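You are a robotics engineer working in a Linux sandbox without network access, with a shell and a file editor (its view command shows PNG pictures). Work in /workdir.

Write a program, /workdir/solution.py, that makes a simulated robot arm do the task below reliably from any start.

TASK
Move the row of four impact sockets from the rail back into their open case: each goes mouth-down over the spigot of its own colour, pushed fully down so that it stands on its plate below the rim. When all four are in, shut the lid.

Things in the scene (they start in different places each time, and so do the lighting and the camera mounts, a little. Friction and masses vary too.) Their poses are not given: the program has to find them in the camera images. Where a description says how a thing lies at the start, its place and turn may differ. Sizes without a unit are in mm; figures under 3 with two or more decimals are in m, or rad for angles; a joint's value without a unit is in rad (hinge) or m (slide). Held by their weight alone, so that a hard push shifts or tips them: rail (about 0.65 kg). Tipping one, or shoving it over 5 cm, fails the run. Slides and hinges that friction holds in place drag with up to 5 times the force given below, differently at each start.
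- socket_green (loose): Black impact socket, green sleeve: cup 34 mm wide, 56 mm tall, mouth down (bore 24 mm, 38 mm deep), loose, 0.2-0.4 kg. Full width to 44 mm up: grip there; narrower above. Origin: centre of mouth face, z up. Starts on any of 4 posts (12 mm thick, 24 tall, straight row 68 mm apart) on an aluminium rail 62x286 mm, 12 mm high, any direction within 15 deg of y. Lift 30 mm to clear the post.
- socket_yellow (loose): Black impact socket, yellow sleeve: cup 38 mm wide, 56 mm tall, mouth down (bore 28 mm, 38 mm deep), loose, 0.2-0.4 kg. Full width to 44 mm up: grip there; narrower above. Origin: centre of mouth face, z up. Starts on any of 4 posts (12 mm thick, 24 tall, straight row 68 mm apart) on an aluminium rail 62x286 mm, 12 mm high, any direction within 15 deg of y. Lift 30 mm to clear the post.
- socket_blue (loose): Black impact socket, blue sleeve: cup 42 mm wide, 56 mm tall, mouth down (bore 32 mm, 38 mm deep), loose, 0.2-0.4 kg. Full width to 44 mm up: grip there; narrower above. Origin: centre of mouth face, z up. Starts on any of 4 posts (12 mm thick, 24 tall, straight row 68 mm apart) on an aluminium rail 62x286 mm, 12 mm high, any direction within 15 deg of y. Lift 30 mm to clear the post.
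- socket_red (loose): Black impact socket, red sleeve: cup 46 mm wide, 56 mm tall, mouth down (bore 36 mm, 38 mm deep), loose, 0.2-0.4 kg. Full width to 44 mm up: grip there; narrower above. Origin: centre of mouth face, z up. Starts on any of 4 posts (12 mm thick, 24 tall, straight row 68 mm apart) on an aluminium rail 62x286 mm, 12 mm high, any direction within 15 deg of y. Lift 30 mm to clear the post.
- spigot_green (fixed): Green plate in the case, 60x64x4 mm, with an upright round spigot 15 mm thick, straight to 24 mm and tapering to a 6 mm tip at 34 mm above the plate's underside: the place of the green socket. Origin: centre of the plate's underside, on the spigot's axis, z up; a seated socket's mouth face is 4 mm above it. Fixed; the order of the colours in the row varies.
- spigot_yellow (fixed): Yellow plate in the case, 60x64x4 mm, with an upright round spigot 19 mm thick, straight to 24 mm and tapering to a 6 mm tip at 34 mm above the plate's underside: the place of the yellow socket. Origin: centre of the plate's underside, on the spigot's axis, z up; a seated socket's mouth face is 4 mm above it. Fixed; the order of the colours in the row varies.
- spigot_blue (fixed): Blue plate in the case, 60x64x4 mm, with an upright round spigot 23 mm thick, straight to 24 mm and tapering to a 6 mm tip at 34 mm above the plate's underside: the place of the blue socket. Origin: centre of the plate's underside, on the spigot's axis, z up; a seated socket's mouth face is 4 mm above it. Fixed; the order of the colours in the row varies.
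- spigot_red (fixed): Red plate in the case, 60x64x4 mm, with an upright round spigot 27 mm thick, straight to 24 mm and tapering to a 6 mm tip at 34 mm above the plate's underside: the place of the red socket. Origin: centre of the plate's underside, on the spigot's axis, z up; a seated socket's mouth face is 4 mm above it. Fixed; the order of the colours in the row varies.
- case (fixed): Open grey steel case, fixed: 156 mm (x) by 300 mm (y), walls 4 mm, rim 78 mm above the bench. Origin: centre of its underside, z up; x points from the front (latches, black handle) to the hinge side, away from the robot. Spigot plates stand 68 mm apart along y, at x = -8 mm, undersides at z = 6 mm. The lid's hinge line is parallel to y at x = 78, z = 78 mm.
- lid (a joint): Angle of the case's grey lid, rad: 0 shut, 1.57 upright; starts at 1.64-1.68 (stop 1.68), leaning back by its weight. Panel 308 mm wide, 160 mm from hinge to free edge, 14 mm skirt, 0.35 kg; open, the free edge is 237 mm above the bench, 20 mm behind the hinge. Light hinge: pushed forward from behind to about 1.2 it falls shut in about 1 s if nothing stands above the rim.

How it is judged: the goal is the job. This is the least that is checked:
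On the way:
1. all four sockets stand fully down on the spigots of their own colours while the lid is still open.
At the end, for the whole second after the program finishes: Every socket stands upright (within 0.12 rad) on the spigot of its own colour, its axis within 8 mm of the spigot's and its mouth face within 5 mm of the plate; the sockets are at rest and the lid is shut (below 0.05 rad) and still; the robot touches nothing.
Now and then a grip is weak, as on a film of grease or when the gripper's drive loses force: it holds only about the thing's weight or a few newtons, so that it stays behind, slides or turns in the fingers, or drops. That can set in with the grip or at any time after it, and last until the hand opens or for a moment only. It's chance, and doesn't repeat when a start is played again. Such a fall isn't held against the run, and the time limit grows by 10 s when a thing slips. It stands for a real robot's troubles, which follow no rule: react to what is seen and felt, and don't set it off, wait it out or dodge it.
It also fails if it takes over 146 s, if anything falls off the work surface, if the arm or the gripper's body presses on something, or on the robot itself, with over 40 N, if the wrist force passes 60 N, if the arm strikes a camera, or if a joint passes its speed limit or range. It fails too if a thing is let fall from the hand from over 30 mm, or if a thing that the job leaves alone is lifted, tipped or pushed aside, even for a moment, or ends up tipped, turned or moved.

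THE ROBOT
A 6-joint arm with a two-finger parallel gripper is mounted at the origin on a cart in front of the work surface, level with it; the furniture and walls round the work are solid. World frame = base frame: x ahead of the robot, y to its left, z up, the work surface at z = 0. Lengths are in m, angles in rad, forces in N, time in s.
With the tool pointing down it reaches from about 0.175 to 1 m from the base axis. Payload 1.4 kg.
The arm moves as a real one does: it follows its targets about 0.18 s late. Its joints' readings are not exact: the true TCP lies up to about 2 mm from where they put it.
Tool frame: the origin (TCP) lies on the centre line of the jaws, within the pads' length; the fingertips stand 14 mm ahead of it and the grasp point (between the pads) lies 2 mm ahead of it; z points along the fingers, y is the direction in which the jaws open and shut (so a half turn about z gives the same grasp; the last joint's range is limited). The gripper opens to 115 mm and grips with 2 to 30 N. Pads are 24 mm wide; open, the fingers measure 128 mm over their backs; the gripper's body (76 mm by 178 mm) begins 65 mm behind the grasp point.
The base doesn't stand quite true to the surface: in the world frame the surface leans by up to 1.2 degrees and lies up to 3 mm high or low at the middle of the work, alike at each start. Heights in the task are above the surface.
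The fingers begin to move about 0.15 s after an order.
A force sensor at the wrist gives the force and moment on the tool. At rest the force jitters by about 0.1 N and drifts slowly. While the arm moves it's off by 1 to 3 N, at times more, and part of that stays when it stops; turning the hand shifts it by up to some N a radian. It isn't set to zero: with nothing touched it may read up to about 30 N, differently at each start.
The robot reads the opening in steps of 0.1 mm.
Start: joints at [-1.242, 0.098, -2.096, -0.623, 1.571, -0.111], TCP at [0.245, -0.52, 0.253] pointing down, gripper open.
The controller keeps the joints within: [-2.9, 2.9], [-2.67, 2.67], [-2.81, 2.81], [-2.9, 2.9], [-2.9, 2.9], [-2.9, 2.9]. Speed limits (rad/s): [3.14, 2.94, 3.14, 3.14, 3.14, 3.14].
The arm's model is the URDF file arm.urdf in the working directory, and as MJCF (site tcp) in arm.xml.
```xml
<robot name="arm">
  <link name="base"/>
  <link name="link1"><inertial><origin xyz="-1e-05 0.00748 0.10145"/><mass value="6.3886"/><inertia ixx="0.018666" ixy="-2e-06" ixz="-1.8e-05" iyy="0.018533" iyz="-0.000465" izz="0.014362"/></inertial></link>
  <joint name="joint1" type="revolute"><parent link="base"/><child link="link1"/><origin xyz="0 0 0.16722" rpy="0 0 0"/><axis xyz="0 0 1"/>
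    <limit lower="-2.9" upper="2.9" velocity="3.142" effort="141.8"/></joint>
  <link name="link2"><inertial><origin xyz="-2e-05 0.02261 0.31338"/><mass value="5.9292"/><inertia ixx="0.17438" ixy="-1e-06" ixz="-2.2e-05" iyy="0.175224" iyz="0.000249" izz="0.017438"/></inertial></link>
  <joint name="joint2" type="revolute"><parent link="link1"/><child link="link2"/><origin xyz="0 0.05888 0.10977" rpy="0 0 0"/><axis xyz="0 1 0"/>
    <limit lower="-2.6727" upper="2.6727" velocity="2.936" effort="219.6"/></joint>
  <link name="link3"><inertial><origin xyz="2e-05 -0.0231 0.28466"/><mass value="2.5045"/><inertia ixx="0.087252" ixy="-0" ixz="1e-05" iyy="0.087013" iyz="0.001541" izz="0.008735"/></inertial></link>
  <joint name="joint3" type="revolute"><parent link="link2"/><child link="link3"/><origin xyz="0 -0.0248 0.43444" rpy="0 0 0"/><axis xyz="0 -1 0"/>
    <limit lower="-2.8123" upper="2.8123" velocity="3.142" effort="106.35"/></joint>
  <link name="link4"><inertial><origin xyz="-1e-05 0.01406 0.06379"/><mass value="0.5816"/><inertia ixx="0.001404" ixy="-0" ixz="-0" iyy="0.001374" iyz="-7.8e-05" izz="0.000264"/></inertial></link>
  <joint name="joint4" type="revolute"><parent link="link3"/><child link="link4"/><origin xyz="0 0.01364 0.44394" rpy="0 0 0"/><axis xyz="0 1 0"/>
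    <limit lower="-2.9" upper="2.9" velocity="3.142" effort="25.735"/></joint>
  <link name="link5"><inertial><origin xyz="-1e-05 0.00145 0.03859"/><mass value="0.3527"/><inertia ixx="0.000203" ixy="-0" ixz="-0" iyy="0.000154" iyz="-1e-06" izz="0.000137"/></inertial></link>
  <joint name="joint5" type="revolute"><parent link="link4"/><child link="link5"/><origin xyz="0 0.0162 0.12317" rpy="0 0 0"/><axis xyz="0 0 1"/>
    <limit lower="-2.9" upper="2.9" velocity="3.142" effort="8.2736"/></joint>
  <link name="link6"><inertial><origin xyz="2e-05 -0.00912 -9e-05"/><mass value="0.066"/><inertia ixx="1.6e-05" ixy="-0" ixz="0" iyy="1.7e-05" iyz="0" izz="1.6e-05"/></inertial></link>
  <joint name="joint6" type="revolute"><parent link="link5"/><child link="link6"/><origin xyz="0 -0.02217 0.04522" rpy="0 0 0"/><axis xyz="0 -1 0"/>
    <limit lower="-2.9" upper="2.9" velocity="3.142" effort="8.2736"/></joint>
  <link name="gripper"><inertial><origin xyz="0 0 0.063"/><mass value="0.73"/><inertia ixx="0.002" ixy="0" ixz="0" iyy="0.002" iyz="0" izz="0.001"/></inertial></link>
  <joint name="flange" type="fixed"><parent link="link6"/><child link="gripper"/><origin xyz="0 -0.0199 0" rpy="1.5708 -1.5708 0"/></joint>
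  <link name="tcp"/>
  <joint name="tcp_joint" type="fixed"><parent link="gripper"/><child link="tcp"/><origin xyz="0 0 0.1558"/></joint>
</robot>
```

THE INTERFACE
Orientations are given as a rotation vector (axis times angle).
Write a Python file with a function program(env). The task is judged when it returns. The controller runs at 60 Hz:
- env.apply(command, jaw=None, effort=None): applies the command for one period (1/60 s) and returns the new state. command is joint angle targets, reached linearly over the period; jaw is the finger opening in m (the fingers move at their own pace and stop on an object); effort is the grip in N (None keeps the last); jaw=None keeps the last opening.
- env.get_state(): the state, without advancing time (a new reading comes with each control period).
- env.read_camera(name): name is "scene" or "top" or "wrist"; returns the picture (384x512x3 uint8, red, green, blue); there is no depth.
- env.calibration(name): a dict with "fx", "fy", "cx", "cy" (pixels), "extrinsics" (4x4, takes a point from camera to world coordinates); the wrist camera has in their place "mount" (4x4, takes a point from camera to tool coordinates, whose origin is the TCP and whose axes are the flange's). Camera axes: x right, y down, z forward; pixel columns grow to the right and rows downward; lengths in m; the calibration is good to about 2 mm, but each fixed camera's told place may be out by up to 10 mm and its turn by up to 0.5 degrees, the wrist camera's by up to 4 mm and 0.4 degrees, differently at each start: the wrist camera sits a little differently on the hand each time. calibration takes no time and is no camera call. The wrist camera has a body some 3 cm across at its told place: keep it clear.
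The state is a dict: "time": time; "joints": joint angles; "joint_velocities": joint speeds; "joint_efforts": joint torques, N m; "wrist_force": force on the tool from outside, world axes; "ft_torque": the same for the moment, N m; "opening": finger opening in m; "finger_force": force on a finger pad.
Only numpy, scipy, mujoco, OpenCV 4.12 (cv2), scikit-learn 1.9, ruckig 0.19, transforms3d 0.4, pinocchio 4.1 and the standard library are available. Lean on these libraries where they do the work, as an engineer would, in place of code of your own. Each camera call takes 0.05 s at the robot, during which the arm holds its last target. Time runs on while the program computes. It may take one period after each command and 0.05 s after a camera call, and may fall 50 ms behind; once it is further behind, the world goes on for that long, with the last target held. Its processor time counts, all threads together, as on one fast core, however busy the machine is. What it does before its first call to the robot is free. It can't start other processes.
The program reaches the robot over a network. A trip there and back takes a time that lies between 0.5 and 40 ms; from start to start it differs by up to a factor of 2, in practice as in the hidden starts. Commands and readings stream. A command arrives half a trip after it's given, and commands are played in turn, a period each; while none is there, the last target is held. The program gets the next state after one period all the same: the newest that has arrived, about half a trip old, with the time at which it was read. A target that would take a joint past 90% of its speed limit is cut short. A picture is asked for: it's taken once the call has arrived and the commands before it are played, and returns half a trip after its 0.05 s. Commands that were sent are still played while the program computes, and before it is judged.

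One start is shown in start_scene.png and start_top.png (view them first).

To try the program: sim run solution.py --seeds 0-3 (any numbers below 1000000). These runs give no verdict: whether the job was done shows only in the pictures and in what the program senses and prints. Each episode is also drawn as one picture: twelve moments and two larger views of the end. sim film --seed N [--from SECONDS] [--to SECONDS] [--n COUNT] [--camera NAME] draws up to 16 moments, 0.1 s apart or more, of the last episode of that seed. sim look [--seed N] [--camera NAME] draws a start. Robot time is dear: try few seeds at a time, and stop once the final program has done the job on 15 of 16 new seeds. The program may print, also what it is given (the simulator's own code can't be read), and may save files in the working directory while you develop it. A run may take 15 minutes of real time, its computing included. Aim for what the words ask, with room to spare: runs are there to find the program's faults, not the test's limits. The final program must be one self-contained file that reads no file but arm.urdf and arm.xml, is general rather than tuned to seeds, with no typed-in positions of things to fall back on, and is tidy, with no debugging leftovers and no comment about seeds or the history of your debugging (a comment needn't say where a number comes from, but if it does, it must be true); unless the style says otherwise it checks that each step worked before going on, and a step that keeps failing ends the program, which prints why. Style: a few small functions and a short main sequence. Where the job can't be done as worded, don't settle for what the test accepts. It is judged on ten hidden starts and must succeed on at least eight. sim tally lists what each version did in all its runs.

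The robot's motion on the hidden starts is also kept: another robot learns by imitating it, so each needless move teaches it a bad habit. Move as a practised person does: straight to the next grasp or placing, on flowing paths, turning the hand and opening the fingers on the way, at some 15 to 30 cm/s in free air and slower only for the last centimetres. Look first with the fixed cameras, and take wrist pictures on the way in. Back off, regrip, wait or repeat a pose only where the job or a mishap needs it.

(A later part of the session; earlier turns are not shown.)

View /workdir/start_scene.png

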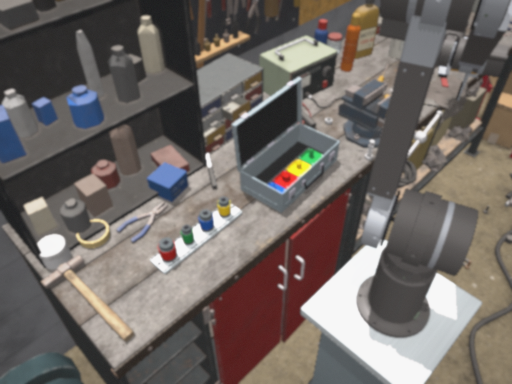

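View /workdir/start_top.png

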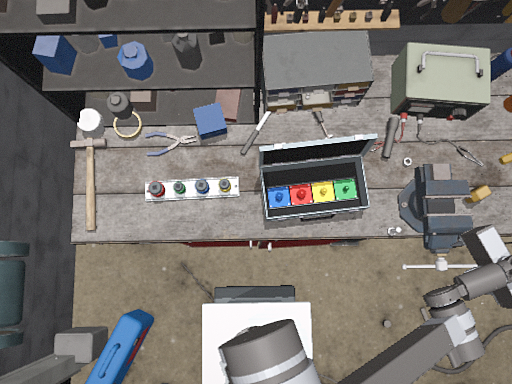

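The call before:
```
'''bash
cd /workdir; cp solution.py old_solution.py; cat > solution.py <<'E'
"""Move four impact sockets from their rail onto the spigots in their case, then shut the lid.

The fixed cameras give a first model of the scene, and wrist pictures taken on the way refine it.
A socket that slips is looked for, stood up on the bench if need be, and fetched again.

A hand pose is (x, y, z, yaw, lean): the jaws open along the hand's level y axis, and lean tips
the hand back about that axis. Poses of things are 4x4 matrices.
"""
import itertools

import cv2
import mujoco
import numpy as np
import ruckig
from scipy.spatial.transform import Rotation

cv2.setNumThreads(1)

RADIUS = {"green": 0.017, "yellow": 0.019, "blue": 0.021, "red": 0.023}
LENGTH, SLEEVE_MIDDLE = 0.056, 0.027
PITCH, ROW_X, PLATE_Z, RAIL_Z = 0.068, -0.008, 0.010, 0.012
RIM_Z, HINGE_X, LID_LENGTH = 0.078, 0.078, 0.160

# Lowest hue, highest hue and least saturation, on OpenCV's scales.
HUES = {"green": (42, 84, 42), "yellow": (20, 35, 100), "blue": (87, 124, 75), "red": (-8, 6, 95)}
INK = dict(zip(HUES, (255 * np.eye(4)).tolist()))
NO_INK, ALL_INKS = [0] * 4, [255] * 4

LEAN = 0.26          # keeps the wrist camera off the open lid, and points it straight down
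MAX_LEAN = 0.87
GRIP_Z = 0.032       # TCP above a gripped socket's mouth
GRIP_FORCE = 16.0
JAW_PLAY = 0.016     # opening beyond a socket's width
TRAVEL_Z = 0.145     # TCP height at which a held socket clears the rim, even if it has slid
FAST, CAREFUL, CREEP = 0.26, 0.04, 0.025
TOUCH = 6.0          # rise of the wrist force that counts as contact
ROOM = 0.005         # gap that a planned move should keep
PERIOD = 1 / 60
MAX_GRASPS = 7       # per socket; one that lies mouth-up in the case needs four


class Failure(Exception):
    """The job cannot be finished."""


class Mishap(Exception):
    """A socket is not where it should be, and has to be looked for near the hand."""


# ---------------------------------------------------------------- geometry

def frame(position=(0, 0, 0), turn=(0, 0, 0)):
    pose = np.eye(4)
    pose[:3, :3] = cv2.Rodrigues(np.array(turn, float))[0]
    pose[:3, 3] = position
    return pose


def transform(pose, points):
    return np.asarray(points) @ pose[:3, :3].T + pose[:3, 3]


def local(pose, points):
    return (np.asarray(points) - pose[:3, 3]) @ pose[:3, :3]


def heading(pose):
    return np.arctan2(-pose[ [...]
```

View /tmp/a.png

```text
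== 84570
standing yellow [0.505 0.158 0.009] 0.08333197
hole 1.6861384837734859
fallen blue [ 0.521 -0.218  0.023] [-0.218  0.033 -0.975] low -0.0079 0.13508426 26
grasp [ 0.52  -0.218  0.026 -0.052  0.65 ] 0.0009 False (1, np.float64(-0.6991091847562476))
set down [ 0.588  0.129  0.017 -0.785 -0.699] 1
   times 1.02 0.09 0.03
edges 799.0 1890.0
fallen red [0.417 0.03  0.033] [-0.031 -0.999 -0.008] low 0.0132 0.023894528 8
grasp [ 0.417  0.025  0.033 -1.623 -0.26 ] -0.0007 False (1, np.float64(-0.25201720954348517))
set down [ 0.59   0.159  0.019 -1.571 -0.252] 1
   times 0.35 0.09 0.03
edges 595.0 927.0
fallen green [0.447 0.241 0.017] [-0.924 -0.18   0.338] low -0.0032 0.033863097 2
grasp [0.444 0.239 0.022 0.122 0.39 ] 0.0025 False (0, np.float64(-0.8354703740813183))
set down [ 0.469  0.345  0.029  0.    -0.835] 0
   times 0.11 0.03 0.01
== 01885
standing blue [ 0.446 -0.086  0.01 ] 0.19779703
seated green [-0.005  0.006 -0.031] 0.99886584
edges 1116.0 533.0
fallen green [0.515 0.079 0.032] [-0.038  0.999  0.008] low 0.0051 0.025046183 8
grasp [ 0.516  0.081  0.027 -0.024  0.52 ] -0.0265 False (1, 0.0)
there is no clear place to stand the green socket up
   times 0.34 0.41 0.0
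edges 1119.0 1245.0
fallen yellow [ 0.514 -0.04   0.024] [-0.863  0.504 -0.034] low 0.0069 0.028635014 2
grasp [ 0.513 -0.039  0.021 -0.547 -0.78 ] -0.0001 False (1, np.float64(-0.813849615783325))
set down [ 0.405 -0.243  0.02  -1.963 -0.814] 1
   times 0.12 0.05 0.07
hole 1.1120784264066523
fallen red [ 0.609 -0.399 -0.009] [ 0.345 -0.431 -0.834] low -0.0407 0.497303 26
hole 1.0
fallen red [ 0.646 -0.461  0.062] [ 0.407 -0.492 -0.77 ] low 0.0309 0.4593296 26
== 26885
standing blue [0.424 0.142 0.011] 0.047163326
seated green [-0.02  -0.015 -0.002] 0.8895853
hole 1.0281266352694924
fallen green [ 0.444 -0.031  0.046] [-0.685  0.047 -0.727] low 0.0158 0.044771604 26
grasp [ 0.441 -0.031  0.042 -0.062  0.   ] -0.0009 False (1, np.float64(-0.8138902828822174))
set down [ 0.511  0.147  0.015 -0.785 -0.814] 1
   times 0.92 0.2 0.12
edges 1334.0 1152.0
fallen yellow [ 0.431 -0.032  0.077] [-0.534 -0.059  0.844] low 0.0437 0.02376888 14
grasp [ 0.428 -0.032  0.081 -0.062  0.78 ] 0.0024 True (0, np.float64(0.22000049761673512))
set down [0.509 0.117 0.031 0.    0.22 ] 0
   times 0.51 0.05 0.01
hole 1.0160383597883598
fallen red [0.521 0.104 0.03 ] [-0.009  0.018 -1.   ] low 0.0025 0.1995263 26
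grasp [ 0.521  0.104  0.023 -0.062 -0.78 ] 0.0009 False (1, np.float64(0.8010135795393674))
set down [ 0.511  0.147  0.021 -0.785  0.801] 1
   times 0.97 0.14 0.05
== 77399
standing yellow [ 0.466 -0.128  0.01 ] 0.18014313
edges 737.0 4828.0
fallen red [0.453 0.186 0.083] [-0.992 -0.056 -0.109] low 0.0499 0.022851292 15
grasp [ 0.448  0.185  0.082  0.061 -0.13 ] 0.001 False (1, np.float64(-0.23918021067744633))
set down [ 0.552 -0.097  0.021  0.393 -0.239] 1
   times 0.53 0.04 0.02
edges 788.0 1146.0
fallen blue [ 0.474 -0.054  0.028] [ 0.006 -1.     0.014] low 0.0091 0.024440348 8
grasp [ 0.474 -0.059  0.028  1.632  0.78 ] 0.0012 False (0, np.float64(-0.7763723311571011))
set down [ 0.553 -0.127  0.03   1.571 -0.776] 0
   times 0.31 0.05 0.02
[np.float64(0.9500000000000001), np.float64(0.45), np.float64(0.05), np.float64(0.0), np.float64(0.05), np.float64(0.0), np.float64(0.05), np.float64(0.05)]
[np.float64(1.0), np.float64(0.6000000000000001), np.float64(0.0), np.float64(0.0)]
[np.float64(0.8), np.float64(0.15000000000000002), np.float64(0.0), np.float64(0.0)]
```

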